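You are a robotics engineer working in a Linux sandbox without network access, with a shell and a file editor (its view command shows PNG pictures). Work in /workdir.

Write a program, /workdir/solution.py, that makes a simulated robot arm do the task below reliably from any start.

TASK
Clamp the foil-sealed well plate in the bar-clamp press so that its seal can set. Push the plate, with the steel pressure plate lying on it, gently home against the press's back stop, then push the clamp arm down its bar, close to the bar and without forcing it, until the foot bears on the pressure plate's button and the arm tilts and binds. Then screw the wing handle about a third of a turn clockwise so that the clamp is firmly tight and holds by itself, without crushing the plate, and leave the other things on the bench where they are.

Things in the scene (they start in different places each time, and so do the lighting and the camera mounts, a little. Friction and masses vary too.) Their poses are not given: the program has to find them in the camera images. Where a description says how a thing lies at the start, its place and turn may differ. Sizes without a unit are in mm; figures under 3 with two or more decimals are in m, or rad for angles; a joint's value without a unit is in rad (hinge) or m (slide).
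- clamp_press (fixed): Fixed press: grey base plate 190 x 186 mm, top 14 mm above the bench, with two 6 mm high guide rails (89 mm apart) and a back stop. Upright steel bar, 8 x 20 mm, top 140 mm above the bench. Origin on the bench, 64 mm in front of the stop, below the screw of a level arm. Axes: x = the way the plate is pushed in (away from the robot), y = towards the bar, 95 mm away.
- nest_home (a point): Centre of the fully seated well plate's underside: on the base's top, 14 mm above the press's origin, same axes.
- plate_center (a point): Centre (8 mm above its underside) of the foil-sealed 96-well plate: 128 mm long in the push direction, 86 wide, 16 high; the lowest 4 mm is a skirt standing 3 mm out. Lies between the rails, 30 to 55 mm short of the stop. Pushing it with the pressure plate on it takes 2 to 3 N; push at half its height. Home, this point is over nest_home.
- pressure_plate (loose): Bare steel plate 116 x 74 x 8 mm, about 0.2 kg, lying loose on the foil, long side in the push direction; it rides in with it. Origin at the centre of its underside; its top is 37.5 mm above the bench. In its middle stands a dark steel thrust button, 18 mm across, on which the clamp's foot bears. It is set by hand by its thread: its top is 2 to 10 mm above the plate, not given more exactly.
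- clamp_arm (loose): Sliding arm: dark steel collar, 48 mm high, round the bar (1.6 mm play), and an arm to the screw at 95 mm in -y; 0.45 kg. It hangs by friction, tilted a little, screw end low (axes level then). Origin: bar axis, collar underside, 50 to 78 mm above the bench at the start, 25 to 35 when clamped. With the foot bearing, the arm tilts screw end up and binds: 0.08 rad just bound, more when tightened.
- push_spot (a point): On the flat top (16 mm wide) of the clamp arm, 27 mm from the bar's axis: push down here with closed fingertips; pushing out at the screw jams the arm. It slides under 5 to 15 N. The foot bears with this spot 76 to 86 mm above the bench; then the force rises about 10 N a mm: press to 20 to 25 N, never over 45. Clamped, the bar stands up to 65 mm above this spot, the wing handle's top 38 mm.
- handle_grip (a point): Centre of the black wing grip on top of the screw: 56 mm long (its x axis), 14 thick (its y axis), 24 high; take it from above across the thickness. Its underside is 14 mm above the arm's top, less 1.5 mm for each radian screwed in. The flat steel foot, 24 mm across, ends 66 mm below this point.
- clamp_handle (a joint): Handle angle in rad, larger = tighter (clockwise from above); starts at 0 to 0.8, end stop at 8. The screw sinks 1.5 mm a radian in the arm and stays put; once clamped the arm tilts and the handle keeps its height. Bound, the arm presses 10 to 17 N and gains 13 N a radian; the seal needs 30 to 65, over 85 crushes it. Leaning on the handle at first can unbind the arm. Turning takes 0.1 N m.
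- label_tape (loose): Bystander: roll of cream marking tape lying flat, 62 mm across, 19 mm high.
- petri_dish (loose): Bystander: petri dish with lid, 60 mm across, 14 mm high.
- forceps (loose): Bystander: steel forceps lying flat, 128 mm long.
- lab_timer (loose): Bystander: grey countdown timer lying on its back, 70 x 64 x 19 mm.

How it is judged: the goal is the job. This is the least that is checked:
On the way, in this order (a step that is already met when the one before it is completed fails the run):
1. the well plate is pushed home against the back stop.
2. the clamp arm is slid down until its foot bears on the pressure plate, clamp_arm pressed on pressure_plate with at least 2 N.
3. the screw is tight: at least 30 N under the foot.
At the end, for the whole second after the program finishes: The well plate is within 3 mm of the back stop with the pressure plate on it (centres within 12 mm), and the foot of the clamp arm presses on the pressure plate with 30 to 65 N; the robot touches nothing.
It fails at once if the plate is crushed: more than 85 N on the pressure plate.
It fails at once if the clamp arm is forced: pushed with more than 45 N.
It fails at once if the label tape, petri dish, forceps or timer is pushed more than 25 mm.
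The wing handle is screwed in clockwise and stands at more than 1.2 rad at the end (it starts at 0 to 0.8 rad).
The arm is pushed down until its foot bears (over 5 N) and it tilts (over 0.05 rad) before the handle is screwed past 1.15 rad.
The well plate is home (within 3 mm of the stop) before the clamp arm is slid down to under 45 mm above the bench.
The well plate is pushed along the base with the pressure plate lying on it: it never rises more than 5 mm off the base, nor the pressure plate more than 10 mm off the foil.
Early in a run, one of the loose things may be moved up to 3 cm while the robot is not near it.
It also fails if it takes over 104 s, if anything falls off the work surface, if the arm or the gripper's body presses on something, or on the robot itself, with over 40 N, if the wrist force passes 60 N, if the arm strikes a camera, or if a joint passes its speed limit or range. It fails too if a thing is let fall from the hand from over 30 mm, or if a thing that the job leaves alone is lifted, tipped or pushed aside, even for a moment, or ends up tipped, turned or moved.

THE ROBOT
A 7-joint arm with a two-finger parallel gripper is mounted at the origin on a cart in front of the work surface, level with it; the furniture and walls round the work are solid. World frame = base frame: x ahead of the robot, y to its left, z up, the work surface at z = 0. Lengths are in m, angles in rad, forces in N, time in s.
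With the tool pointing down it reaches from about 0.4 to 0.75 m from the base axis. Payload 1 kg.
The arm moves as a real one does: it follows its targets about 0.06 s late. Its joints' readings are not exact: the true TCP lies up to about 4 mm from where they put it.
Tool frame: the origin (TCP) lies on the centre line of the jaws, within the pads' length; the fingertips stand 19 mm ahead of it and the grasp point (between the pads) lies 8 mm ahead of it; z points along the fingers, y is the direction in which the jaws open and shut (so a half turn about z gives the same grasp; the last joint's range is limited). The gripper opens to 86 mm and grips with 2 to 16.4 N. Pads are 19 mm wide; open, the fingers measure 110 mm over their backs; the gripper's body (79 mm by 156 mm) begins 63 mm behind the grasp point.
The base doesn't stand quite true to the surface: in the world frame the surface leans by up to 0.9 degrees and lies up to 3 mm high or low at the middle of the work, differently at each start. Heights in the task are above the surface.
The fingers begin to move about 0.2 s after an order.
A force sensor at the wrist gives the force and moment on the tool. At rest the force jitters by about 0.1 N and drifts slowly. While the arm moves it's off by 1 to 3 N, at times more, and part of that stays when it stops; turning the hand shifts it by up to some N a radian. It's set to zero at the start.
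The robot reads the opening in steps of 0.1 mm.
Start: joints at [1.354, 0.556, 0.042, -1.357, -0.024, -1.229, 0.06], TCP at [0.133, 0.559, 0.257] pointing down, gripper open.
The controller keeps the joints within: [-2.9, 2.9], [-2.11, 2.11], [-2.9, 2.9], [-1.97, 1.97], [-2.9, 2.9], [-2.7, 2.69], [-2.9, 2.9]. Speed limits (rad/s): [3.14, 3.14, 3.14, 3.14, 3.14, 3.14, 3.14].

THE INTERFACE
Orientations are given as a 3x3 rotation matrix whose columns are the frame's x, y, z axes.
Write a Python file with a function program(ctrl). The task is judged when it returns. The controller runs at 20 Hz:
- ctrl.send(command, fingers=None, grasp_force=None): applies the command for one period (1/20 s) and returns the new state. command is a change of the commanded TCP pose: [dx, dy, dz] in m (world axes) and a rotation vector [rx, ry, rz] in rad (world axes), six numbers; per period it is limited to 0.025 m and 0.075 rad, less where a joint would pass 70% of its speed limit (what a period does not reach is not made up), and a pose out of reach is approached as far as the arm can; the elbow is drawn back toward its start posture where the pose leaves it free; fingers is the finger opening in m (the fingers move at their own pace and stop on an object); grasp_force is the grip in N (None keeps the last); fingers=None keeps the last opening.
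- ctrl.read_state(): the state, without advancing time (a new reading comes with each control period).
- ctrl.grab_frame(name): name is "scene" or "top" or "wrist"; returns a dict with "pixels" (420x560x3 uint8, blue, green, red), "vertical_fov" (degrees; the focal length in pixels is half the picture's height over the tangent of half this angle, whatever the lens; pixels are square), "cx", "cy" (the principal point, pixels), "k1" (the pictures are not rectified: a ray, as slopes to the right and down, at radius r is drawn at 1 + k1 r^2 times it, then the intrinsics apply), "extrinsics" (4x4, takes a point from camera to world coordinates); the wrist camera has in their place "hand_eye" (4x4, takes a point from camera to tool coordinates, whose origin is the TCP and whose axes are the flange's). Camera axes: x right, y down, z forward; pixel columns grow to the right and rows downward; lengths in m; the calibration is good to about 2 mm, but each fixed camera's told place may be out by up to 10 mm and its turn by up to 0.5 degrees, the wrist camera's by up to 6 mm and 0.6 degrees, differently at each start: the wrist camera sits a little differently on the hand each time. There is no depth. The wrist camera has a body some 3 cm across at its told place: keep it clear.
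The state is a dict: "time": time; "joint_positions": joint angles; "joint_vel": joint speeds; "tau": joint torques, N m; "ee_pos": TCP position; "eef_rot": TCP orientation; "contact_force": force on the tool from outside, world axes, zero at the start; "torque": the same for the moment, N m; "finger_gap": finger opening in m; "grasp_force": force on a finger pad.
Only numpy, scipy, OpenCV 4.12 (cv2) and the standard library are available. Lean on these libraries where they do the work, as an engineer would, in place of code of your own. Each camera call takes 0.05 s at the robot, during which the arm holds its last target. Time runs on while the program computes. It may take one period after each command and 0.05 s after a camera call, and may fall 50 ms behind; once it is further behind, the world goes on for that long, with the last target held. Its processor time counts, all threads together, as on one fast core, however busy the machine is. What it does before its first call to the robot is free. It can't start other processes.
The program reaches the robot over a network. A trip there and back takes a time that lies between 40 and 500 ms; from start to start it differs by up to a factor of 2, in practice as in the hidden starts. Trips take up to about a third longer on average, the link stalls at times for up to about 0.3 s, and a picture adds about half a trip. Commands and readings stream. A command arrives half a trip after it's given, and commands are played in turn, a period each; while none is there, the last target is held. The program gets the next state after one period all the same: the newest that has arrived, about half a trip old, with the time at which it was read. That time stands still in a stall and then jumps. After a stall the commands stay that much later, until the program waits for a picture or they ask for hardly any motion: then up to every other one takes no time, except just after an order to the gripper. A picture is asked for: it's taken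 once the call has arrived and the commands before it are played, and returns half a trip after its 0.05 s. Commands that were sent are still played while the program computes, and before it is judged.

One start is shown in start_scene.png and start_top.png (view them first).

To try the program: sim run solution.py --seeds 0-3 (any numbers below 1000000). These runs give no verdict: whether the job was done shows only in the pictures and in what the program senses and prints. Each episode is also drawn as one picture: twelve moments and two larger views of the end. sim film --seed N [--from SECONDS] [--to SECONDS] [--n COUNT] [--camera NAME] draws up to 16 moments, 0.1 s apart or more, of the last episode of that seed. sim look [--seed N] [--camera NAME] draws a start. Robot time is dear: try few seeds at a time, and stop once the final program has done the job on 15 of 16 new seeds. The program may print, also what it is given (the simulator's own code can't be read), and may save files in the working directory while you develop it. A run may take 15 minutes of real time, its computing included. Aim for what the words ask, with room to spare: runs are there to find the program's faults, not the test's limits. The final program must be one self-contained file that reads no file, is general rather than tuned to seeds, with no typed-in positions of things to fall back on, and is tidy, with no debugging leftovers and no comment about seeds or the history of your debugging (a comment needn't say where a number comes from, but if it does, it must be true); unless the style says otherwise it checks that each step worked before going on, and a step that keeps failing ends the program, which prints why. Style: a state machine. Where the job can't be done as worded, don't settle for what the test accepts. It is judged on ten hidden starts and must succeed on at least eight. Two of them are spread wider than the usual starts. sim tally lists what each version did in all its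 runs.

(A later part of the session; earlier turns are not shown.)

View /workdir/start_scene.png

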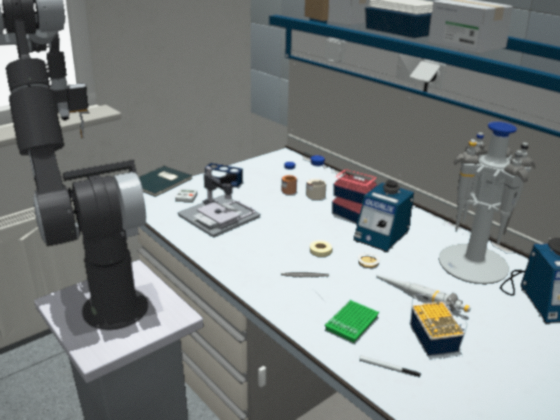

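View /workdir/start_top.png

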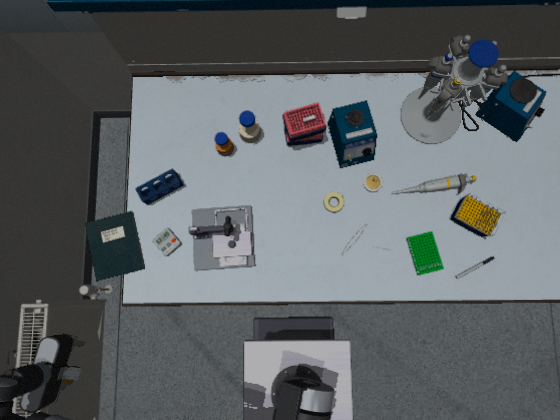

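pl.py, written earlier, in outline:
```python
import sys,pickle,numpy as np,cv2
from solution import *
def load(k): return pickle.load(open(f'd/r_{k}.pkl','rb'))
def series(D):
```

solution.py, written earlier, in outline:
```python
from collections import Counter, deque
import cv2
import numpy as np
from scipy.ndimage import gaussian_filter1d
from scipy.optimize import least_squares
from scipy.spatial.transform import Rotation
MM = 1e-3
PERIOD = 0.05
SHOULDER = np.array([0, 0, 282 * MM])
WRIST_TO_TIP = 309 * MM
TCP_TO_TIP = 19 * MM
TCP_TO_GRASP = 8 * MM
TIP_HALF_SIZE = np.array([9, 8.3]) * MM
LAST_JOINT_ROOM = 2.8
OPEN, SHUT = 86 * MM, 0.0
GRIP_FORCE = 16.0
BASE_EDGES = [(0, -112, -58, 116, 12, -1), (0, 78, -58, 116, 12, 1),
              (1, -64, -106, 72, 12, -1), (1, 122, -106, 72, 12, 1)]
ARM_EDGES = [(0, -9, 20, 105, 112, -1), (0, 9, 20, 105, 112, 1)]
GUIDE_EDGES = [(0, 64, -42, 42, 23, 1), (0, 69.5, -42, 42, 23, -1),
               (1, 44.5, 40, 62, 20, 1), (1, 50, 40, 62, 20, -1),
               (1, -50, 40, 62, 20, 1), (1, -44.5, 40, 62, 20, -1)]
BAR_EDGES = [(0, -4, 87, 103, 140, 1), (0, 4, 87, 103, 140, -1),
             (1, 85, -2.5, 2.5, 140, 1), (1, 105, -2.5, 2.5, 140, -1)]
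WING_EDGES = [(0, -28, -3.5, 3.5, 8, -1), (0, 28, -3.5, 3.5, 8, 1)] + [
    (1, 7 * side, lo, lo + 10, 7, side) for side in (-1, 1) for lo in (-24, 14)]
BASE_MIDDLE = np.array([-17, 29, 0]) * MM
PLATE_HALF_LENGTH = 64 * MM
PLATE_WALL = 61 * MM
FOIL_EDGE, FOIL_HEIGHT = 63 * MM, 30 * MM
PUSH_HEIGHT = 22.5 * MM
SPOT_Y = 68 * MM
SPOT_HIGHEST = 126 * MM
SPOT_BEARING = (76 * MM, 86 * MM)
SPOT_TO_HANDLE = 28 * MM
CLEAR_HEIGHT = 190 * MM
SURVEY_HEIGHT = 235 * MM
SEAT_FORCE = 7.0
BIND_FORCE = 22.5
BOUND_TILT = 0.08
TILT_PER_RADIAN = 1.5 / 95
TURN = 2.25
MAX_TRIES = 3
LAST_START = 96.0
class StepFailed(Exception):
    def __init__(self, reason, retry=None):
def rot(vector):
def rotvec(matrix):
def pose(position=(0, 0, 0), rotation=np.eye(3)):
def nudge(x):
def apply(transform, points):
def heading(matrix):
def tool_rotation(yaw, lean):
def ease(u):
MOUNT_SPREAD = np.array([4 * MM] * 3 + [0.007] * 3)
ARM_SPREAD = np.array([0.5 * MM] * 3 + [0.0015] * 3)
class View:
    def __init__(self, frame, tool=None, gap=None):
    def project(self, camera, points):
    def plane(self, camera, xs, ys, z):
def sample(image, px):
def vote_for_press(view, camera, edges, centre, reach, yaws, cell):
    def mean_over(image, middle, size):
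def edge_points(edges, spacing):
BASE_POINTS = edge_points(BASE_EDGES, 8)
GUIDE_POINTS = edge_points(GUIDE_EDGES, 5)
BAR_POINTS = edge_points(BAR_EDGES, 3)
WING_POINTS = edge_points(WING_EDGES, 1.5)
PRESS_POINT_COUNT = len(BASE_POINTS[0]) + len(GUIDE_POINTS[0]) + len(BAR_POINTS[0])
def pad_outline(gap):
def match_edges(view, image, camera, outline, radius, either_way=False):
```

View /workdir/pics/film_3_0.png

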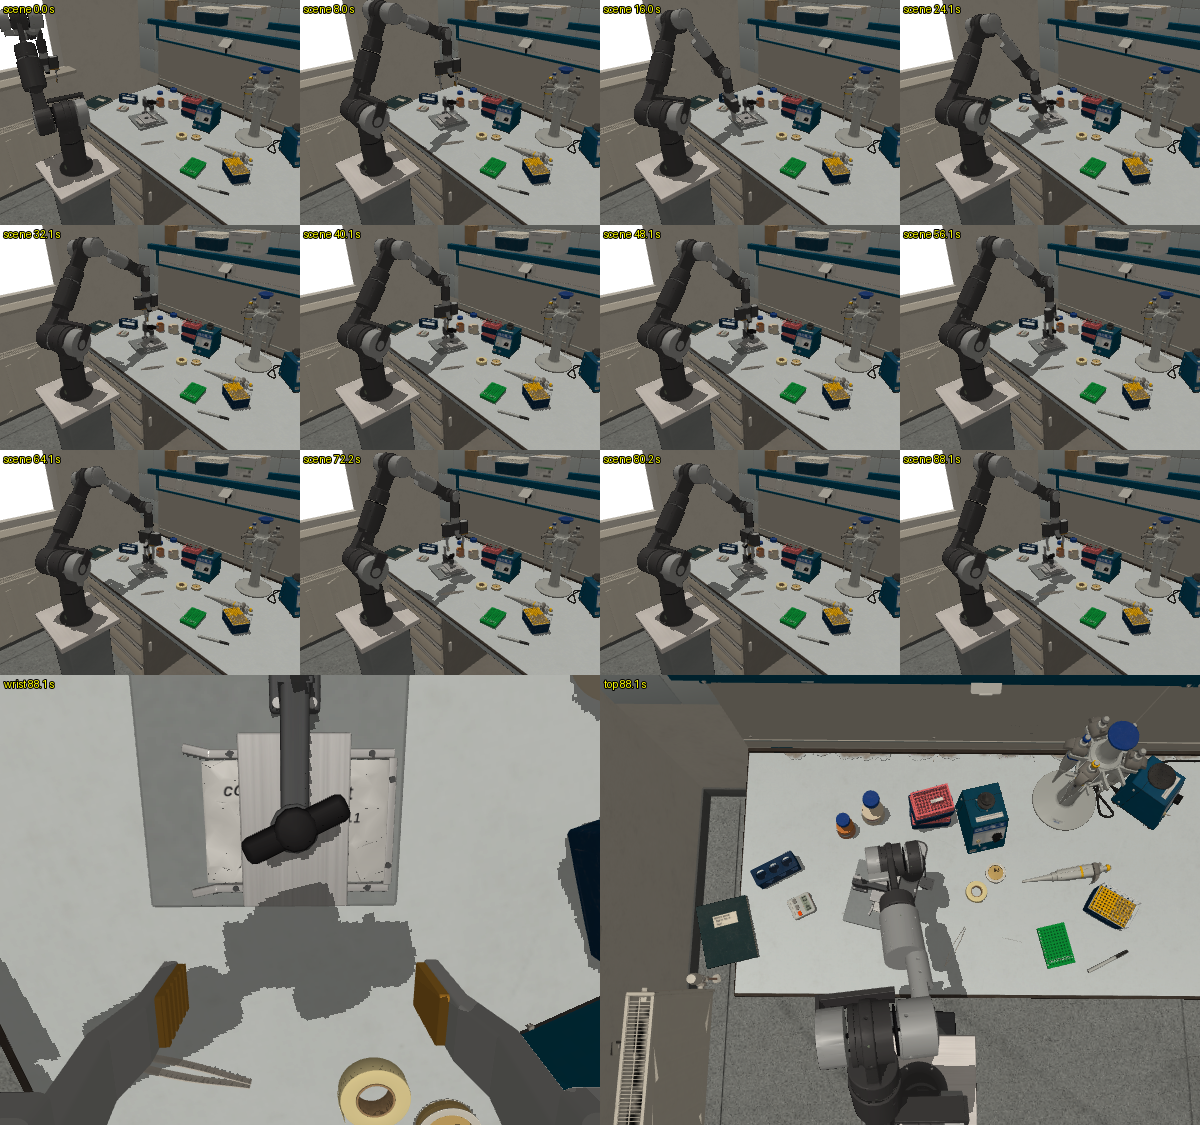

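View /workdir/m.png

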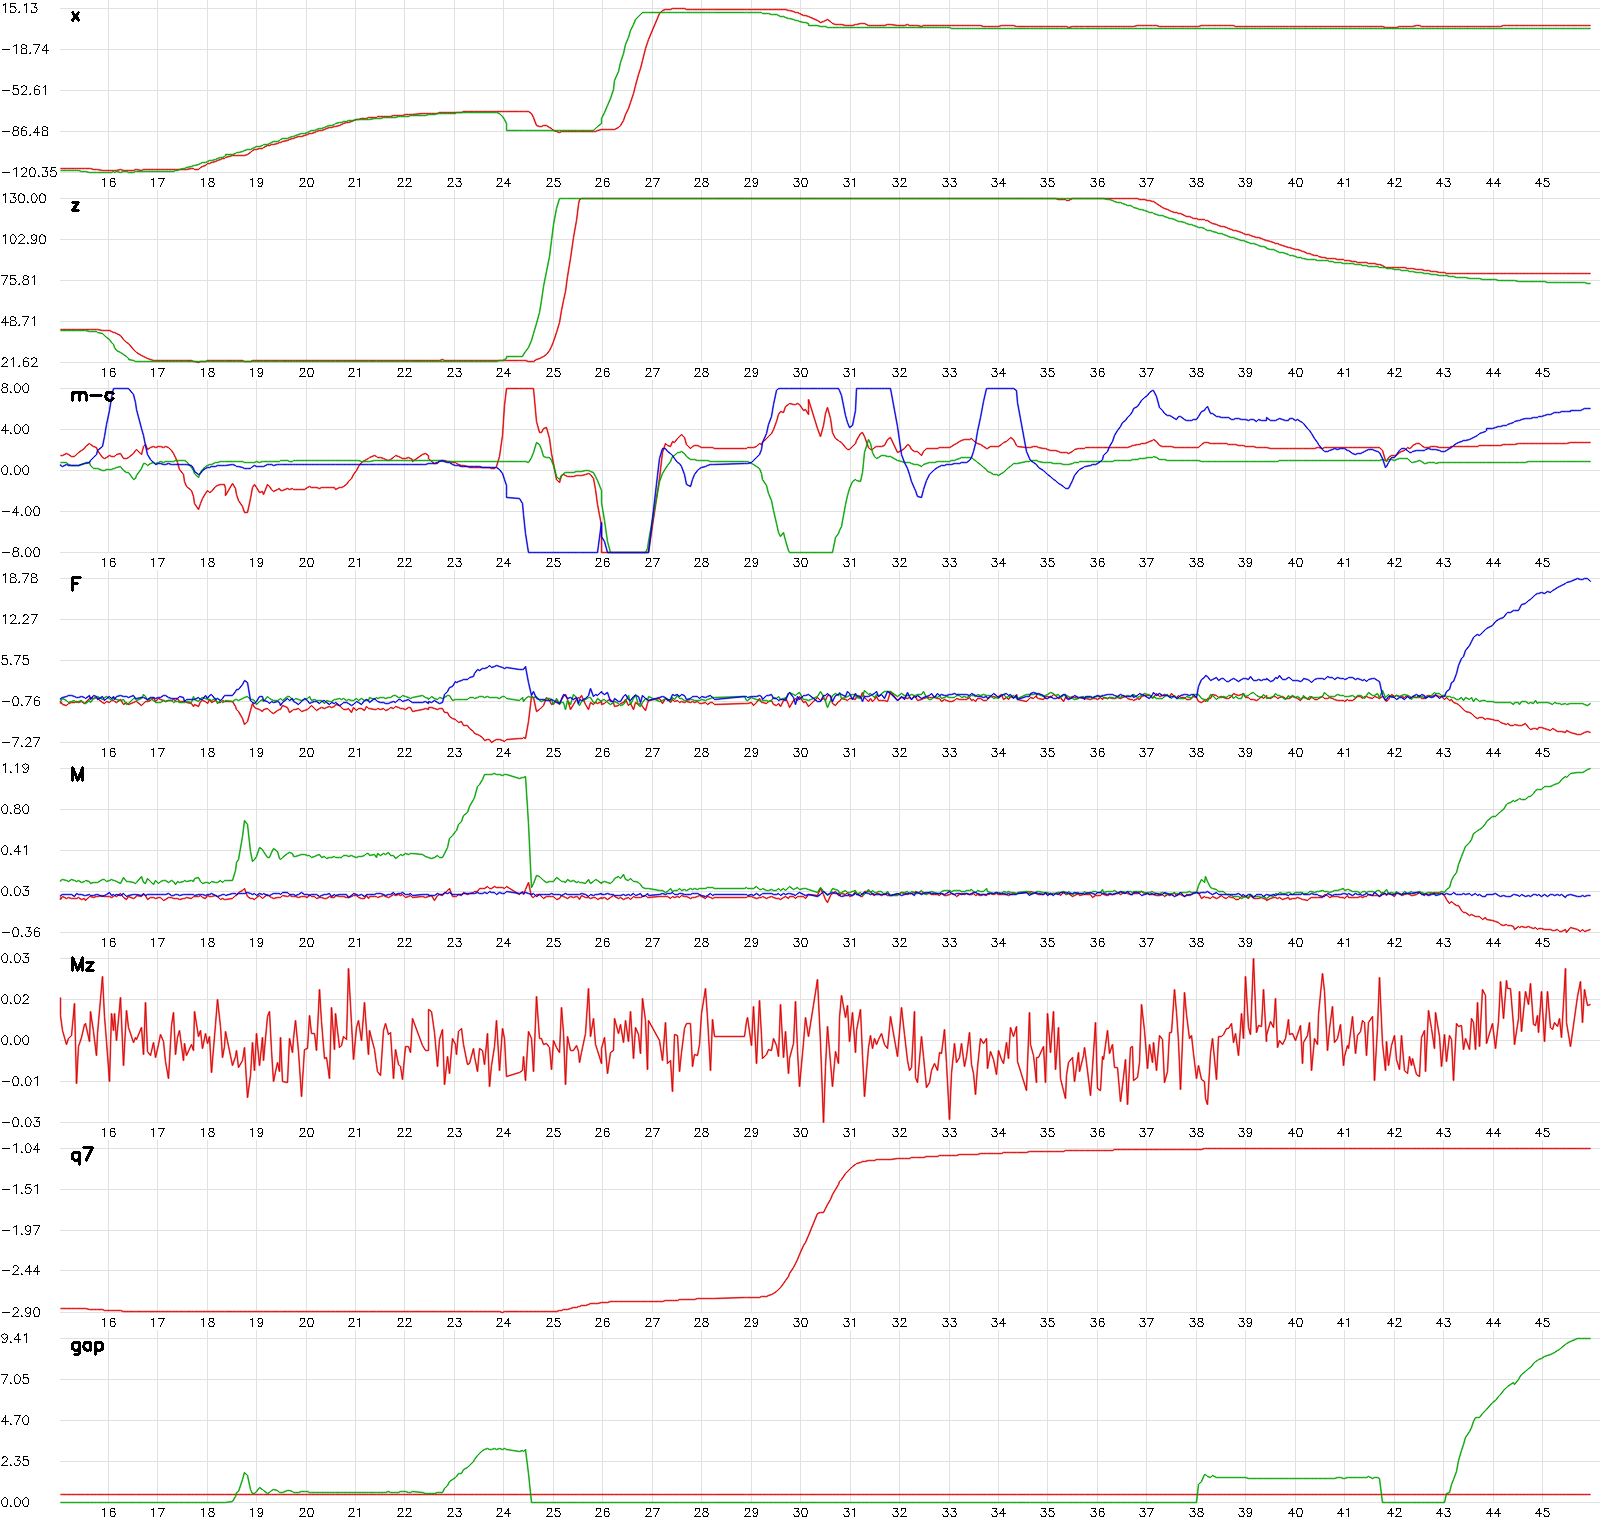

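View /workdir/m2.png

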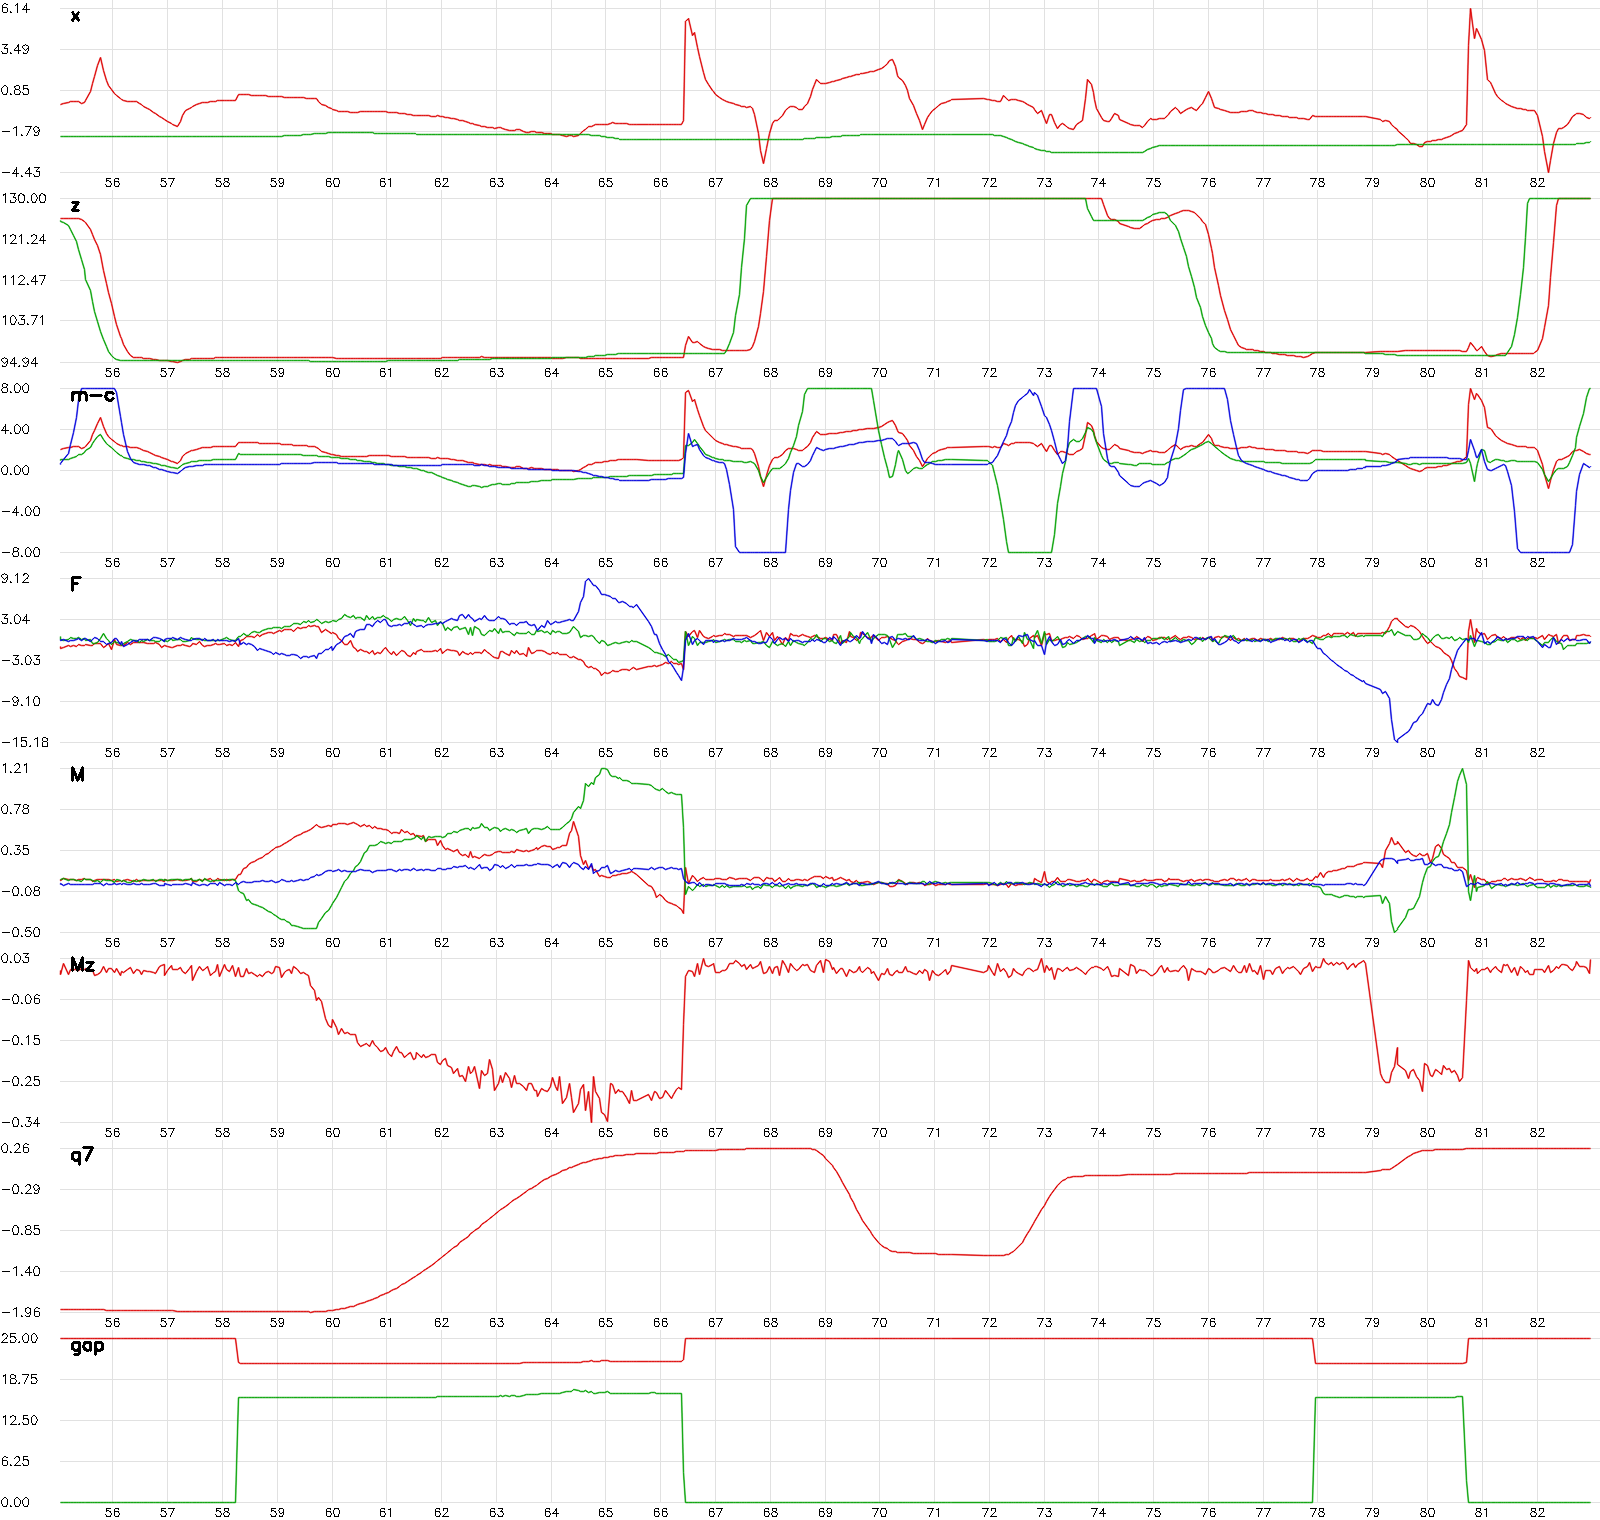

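```bash
cd /workdir; cat > t3.py <<'E'
from pl import *
np.set_printoptions(precision=3,suppress=True,linewidth=170)
D=load(sys.argv[1])
for s in D['log'][int(sys.argv[2]):int(sys.argv[3]):int(sys.argv[4])]:
    w=s['ee_pos']-.2902*s['eef_rot'][:,2]
    print(round(s['time'],1),s['joint_positions'],rotvec(s['eef_rot']@tool_rotation(s['yaw'],s['lean']).T),np.linalg.norm(w-SHOULDER).round(3),s['sag']*1e3,(s['ee_pos']+.019*s['eef_rot'][:,2]-s['tip'])*1e3)
E
python3 t3.py 12fd040a 180 720 20
cat > ik.py <<'E'
import numpy as np
from solution import *
from scipy.optimize import least_squares
OFF=np.array([[0,0,.2822],[0,.0942,0],[0,0,.4532],[0,-.0726,0],[0,0,.3518],[0,-.0459,0],[0,0,.2902+.019]])
AX=np.array([[0,0,1],[0,1,0],[0,0,1],[0,-1,0],[0,0,1],[0,-1,0],[0,0,1.]])
def fk(q):
    R=np.eye(3);p=np.zeros(3)
    for r,o in zip(rot(AX*q[:,None]),OFF): R=R@r;p=p+R@o
    return p,R@np.diag([-1,-1,1.])
def ik(p,R):
    def res(q):
        a,b=fk(q);return np.r_[(a-p)*1e3,rotvec(b@R.T)*300,q[2]*.3]
    r=least_squares(res,[.1,.6,-.1,-1.8,0,-.8,0],bounds=([-3,-2,-2.9,-1.97,-3,-2.7,-9],[3,2,2.9,1.97,3,2.7,9]));return r.x,np.abs(r.fun[:6]).max()
if __name__=='__main__':
  np.set_printoptions(precision=2,suppress=True)
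  for th in (-.1,0,.13):
    for d in (.5,.46,.445,.43,.42,.41,.4,.39):
        wz=.0225+.309*np.cos(th)-.282;r=np.sqrt(d*d-wz*wz)+.309*np.sin(th)
        print(th,d,round(r,3),*ik([r,0,.0225],tool_rotation(0,[0,-th,0])))
E
python3 ik.py
```

```text
10.4 [ 0.023  0.513  0.309 -1.438 -0.156 -1.216 -2.268] [ 0.003  0.002 -0.239] 0.632 [0. 0. 0.] [-5.343 -3.126 -0.253]
11.4 [ 0.046  0.532  0.284 -1.401 -0.149 -1.229 -2.568] [ 0.002 -0.    -0.   ] 0.64 [0. 0. 0.] [ 1.175 -0.32   0.27 ]
13.0 [ 0.152  0.437  0.149 -1.625 -0.094 -1.045 -2.583] [0.011 0.045 0.002] 0.571 [0. 0. 0.] [53.464  0.523 14.869]
14.0 [ 0.338  0.316 -0.017 -1.923 -0.068 -0.791 -2.545] [ 0.006 -0.01  -0.001] 0.47 [0. 0. 0.] [ 3.396 -0.012 48.008]
15.0 [ 0.532  0.671 -0.288 -1.962  0.295 -0.442 -2.863] [ 0.003 -0.     0.001] 0.425 [0. 0. 0.] [1.505 0.429 0.541]
16.0 [ 0.538  0.674 -0.297 -1.965  0.312 -0.44  -2.879] [ 0.003 -0.001 -0.   ] 0.423 [-1.417 -0.14  -0.4  ] [-0.046 -0.415  5.411]
17.0 [ 0.526  0.714 -0.282 -1.968  0.338 -0.398 -2.9  ] [ 0.002  0.001 -0.001] 0.422 [-1.417 -0.14  -0.4  ] [0.96  0.054 0.205]
18.0 [ 0.518  0.719 -0.279 -1.958  0.334 -0.403 -2.9  ] [ 0.002  0.002 -0.002] 0.426 [-1.417 -0.14  -0.4  ] [-3.271  0.764 -0.186]
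19.0 [ 0.501  0.728 -0.276 -1.93   0.322 -0.416 -2.9  ] [ 0.002  0.001 -0.001] 0.436 [-1.417 -0.14  -0.4  ] [-2.916  1.021 -0.01 ]
20.0 [ 0.484  0.738 -0.272 -1.901  0.31  -0.431 -2.9  ] [ 0.002  0.002 -0.   ] 0.446 [-1.417 -0.14  -0.4  ] [-2.834  1.09   0.145]
21.0 [ 0.467  0.749 -0.268 -1.873  0.3   -0.445 -2.9  ] [ 0.002  0.001 -0.   ] 0.456 [-1.417 -0.14  -0.4  ] [-1.279  0.731  0.143]
22.0 [ 0.461  0.752 -0.266 -1.862  0.296 -0.45  -2.9  ] [ 0.002  0.001 -0.   ] 0.459 [-1.417 -0.14  -0.4  ] [-0.084  0.475  0.163]
23.0 [ 0.457  0.755 -0.265 -1.856  0.294 -0.455 -2.9  ] [ 0.002  0.003 -0.   ] 0.461 [-1.417 -0.14  -0.4  ] [-0.531  0.537  0.073]
24.0 [ 0.456  0.756 -0.265 -1.853  0.293 -0.458 -2.9  ] [ 0.002  0.004 -0.   ] 0.462 [-1.417 -0.14  -0.4  ] [ 4.885 -0.737 -1.346]
25.0 [ 0.486  0.72  -0.284 -1.885  0.301 -0.468 -2.892] [ 0.003  0.003 -0.004] 0.451 [-1.417 -0.14  -0.4  ] [ -0.993   0.595 -77.993]
26.0 [ 0.568  0.481 -0.391 -1.743  0.175 -0.843 -2.793] [-0.    -0.012 -0.003] 0.495 [-1.417 -0.14  -0.4  ] [-11.067  -1.143  -6.847]
26.9 [ 0.37   0.578 -0.232 -1.399  0.133 -1.146 -2.787] [-0.004 -0.038 -0.003] 0.604 [-1.417 -0.14  -0.4  ] [-25.021  -1.842  -8.333]
28.0 [ 0.279  0.616 -0.111 -1.28   0.076 -1.254 -2.75 ] [ 0.001  0.002 -0.001] 0.641 [-1.417 -0.14  -0.4  ] [ 0.94   0.234 -0.186]
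29.6 [ 0.254  0.603 -0.065 -1.296  0.047 -1.244 -2.645] [ 0.002 -0.004  0.246] 0.641 [-1.417 -0.14  -0.4  ] [ 2.488 -7.323  8.832]
30.6 [ 0.382  0.67  -0.226 -1.294  0.158 -1.193 -1.689] [ 0.002 -0.007  0.41 ] 0.63 [-1.417 -0.14  -0.4  ] [  1.733 -13.899  14.796]
31.5 [ 0.412  0.7   -0.233 -1.306  0.169 -1.157 -1.179] [-0.001 -0.    -0.   ] 0.626 [-1.417 -0.14  -0.4  ] [ 1.25   0.282 33.862]
32.5 [ 0.367  0.713 -0.146 -1.377  0.116 -1.062 -1.144] [-0.     0.    -0.001] 0.614 [-1.417 -0.14  -0.4  ] [ 0.765  0.043 -1.392]
33.5 [ 0.336  0.694 -0.091 -1.395  0.074 -1.056 -1.113] [ 0.001 -0.002 -0.001] 0.614 [-2.315 -0.331 -0.528] [ 0.54  -0.099  2.084]
34.6 [ 0.317  0.705 -0.051 -1.426  0.047 -1.012 -1.09 ] [ 0.001 -0.002 -0.001] 0.609 [-2.315 -0.331 -0.528] [ 0.022 -0.008  1.281]
35.5 [ 0.302  0.702 -0.026 -1.434  0.028 -1.008 -1.075] [ 0.     0.    -0.001] 0.609 [-2.315 -0.331 -0.528] [-0.221 -0.079 -1.057]
36.6 [ 0.292  0.696 -0.008 -1.44   0.014 -1.005 -1.064] [ 0.001 -0.002 -0.001] 0.608 [-2.315 -0.331 -0.528] [0.064 0.023 4.288]
37.6 [ 0.285  0.706  0.004 -1.453  0.005 -0.983 -1.058] [ 0.001 -0.002 -0.001] 0.606 [-2.315 -0.331 -0.528] [0.086 0.03  4.473]
-0.1 0.5 0.467 [ 0.05  0.72 -0.   -1.82  0.01 -0.69  0.04] 9.020562075079397e-14
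-0.1 0.46 0.427 [ 0.05  0.67 -0.   -1.95  0.01 -0.62  0.05] 1.1102230246251565e-13
-0.1 0.445 0.412 [ 0.11  0.68 -0.07 -1.97  0.09 -0.6  -0.03] 5.7683592919496524e-05
-0.1 0.43 0.396 [ 0.2   0.7  -0.2  -1.97  0.24 -0.6  -0.17] 0.00016123147844604446
-0.1 0.42 0.386 [ 0.26  0.72 -0.29 -1.97  0.35 -0.6  -0.27] 0.00023617376287976555
-0.1 0.41 0.376 [ 0.32  0.75 -0.39 -1.97  0.46 -0.62 -0.38] 0.00032237452679551026
-0.1 0.4 0.366 [ 0.39  0.78 -0.48 -1.97  0.58 -0.64 -0.49] 0.0004297525244001399
-0.1 0.39 0.356 [ 0.45  0.83 -0.59 -1.97  0.71 -0.68 -0.61] 0.0005766345504421011
0 0.5 0.498 [ 0.05  0.72 -0.   -1.82  0.   -0.6   0.05] 1.6653345369377348e-13
0 0.46 0.457 [ 0.05  0.67 -0.   -1.95  0.   -0.52  0.05] 1.8318679906315083e-11
0 0.445 0.442 [ 0.11  0.67 -0.07 -1.97  0.09 -0.5  -0.03] 5.318656312727182e-05
0 0.43 0.427 [ 0.19  0.69 -0.19 -1.97  0.26 -0.5  -0.18] 0.00014257203956313802
0 0.42 0.417 [ 0.25  0.71 -0.28 -1.97  0.37 -0.51 -0.29] 0.00020901344238710706
0 0.41 0.407 [ 0.31  0.73 -0.36 -1.97  0.49 -0.53 -0.4 ] 0.00028731032786222244
0 0.4 0.397 [ 0.37  0.76 -0.45 -1.97  0.62 -0.55 -0.52] 0.00038735786500598834
0 0.39 0.387 [ 0.43  0.8  -0.56 -1.97  0.75 -0.59 -0.64] 0.0005270672514545716
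0.13 0.5 0.538 [ 0.05  0.73 -0.   -1.83 -0.01 -0.46  0.06] 2.1094237467877974e-12
0.13 0.46 0.498 [ 0.05  0.68 -0.   -1.95 -0.02 -0.38  0.07] 5.0451216919749695e-12
0.13 0.445 0.483 [ 0.1   0.68 -0.07 -1.97  0.1  -0.37 -0.04] 4.331680148604264e-05
0.13 0.43 0.467 [ 0.18  0.69 -0.17 -1.97  0.29 -0.37 -0.21] 0.00011137296318519674
0.13 0.42 0.457 [ 0.23  0.7  -0.25 -1.97  0.42 -0.38 -0.34] 0.0001648724074487795
0.13 0.41 0.447 [ 0.28  0.72 -0.32 -1.97  0.56 -0.4  -0.46] 0.00023201367799208228
0.13 0.4 0.437 [ 0.33  0.75 -0.41 -1.97  0.7  -0.42 -0.59] 0.0003233432017690774
0.13 0.39 0.427 [ 0.39  0.78 -0.5  -1.97  0.84 -0.46 -0.73] 0.00045758067390710977
```

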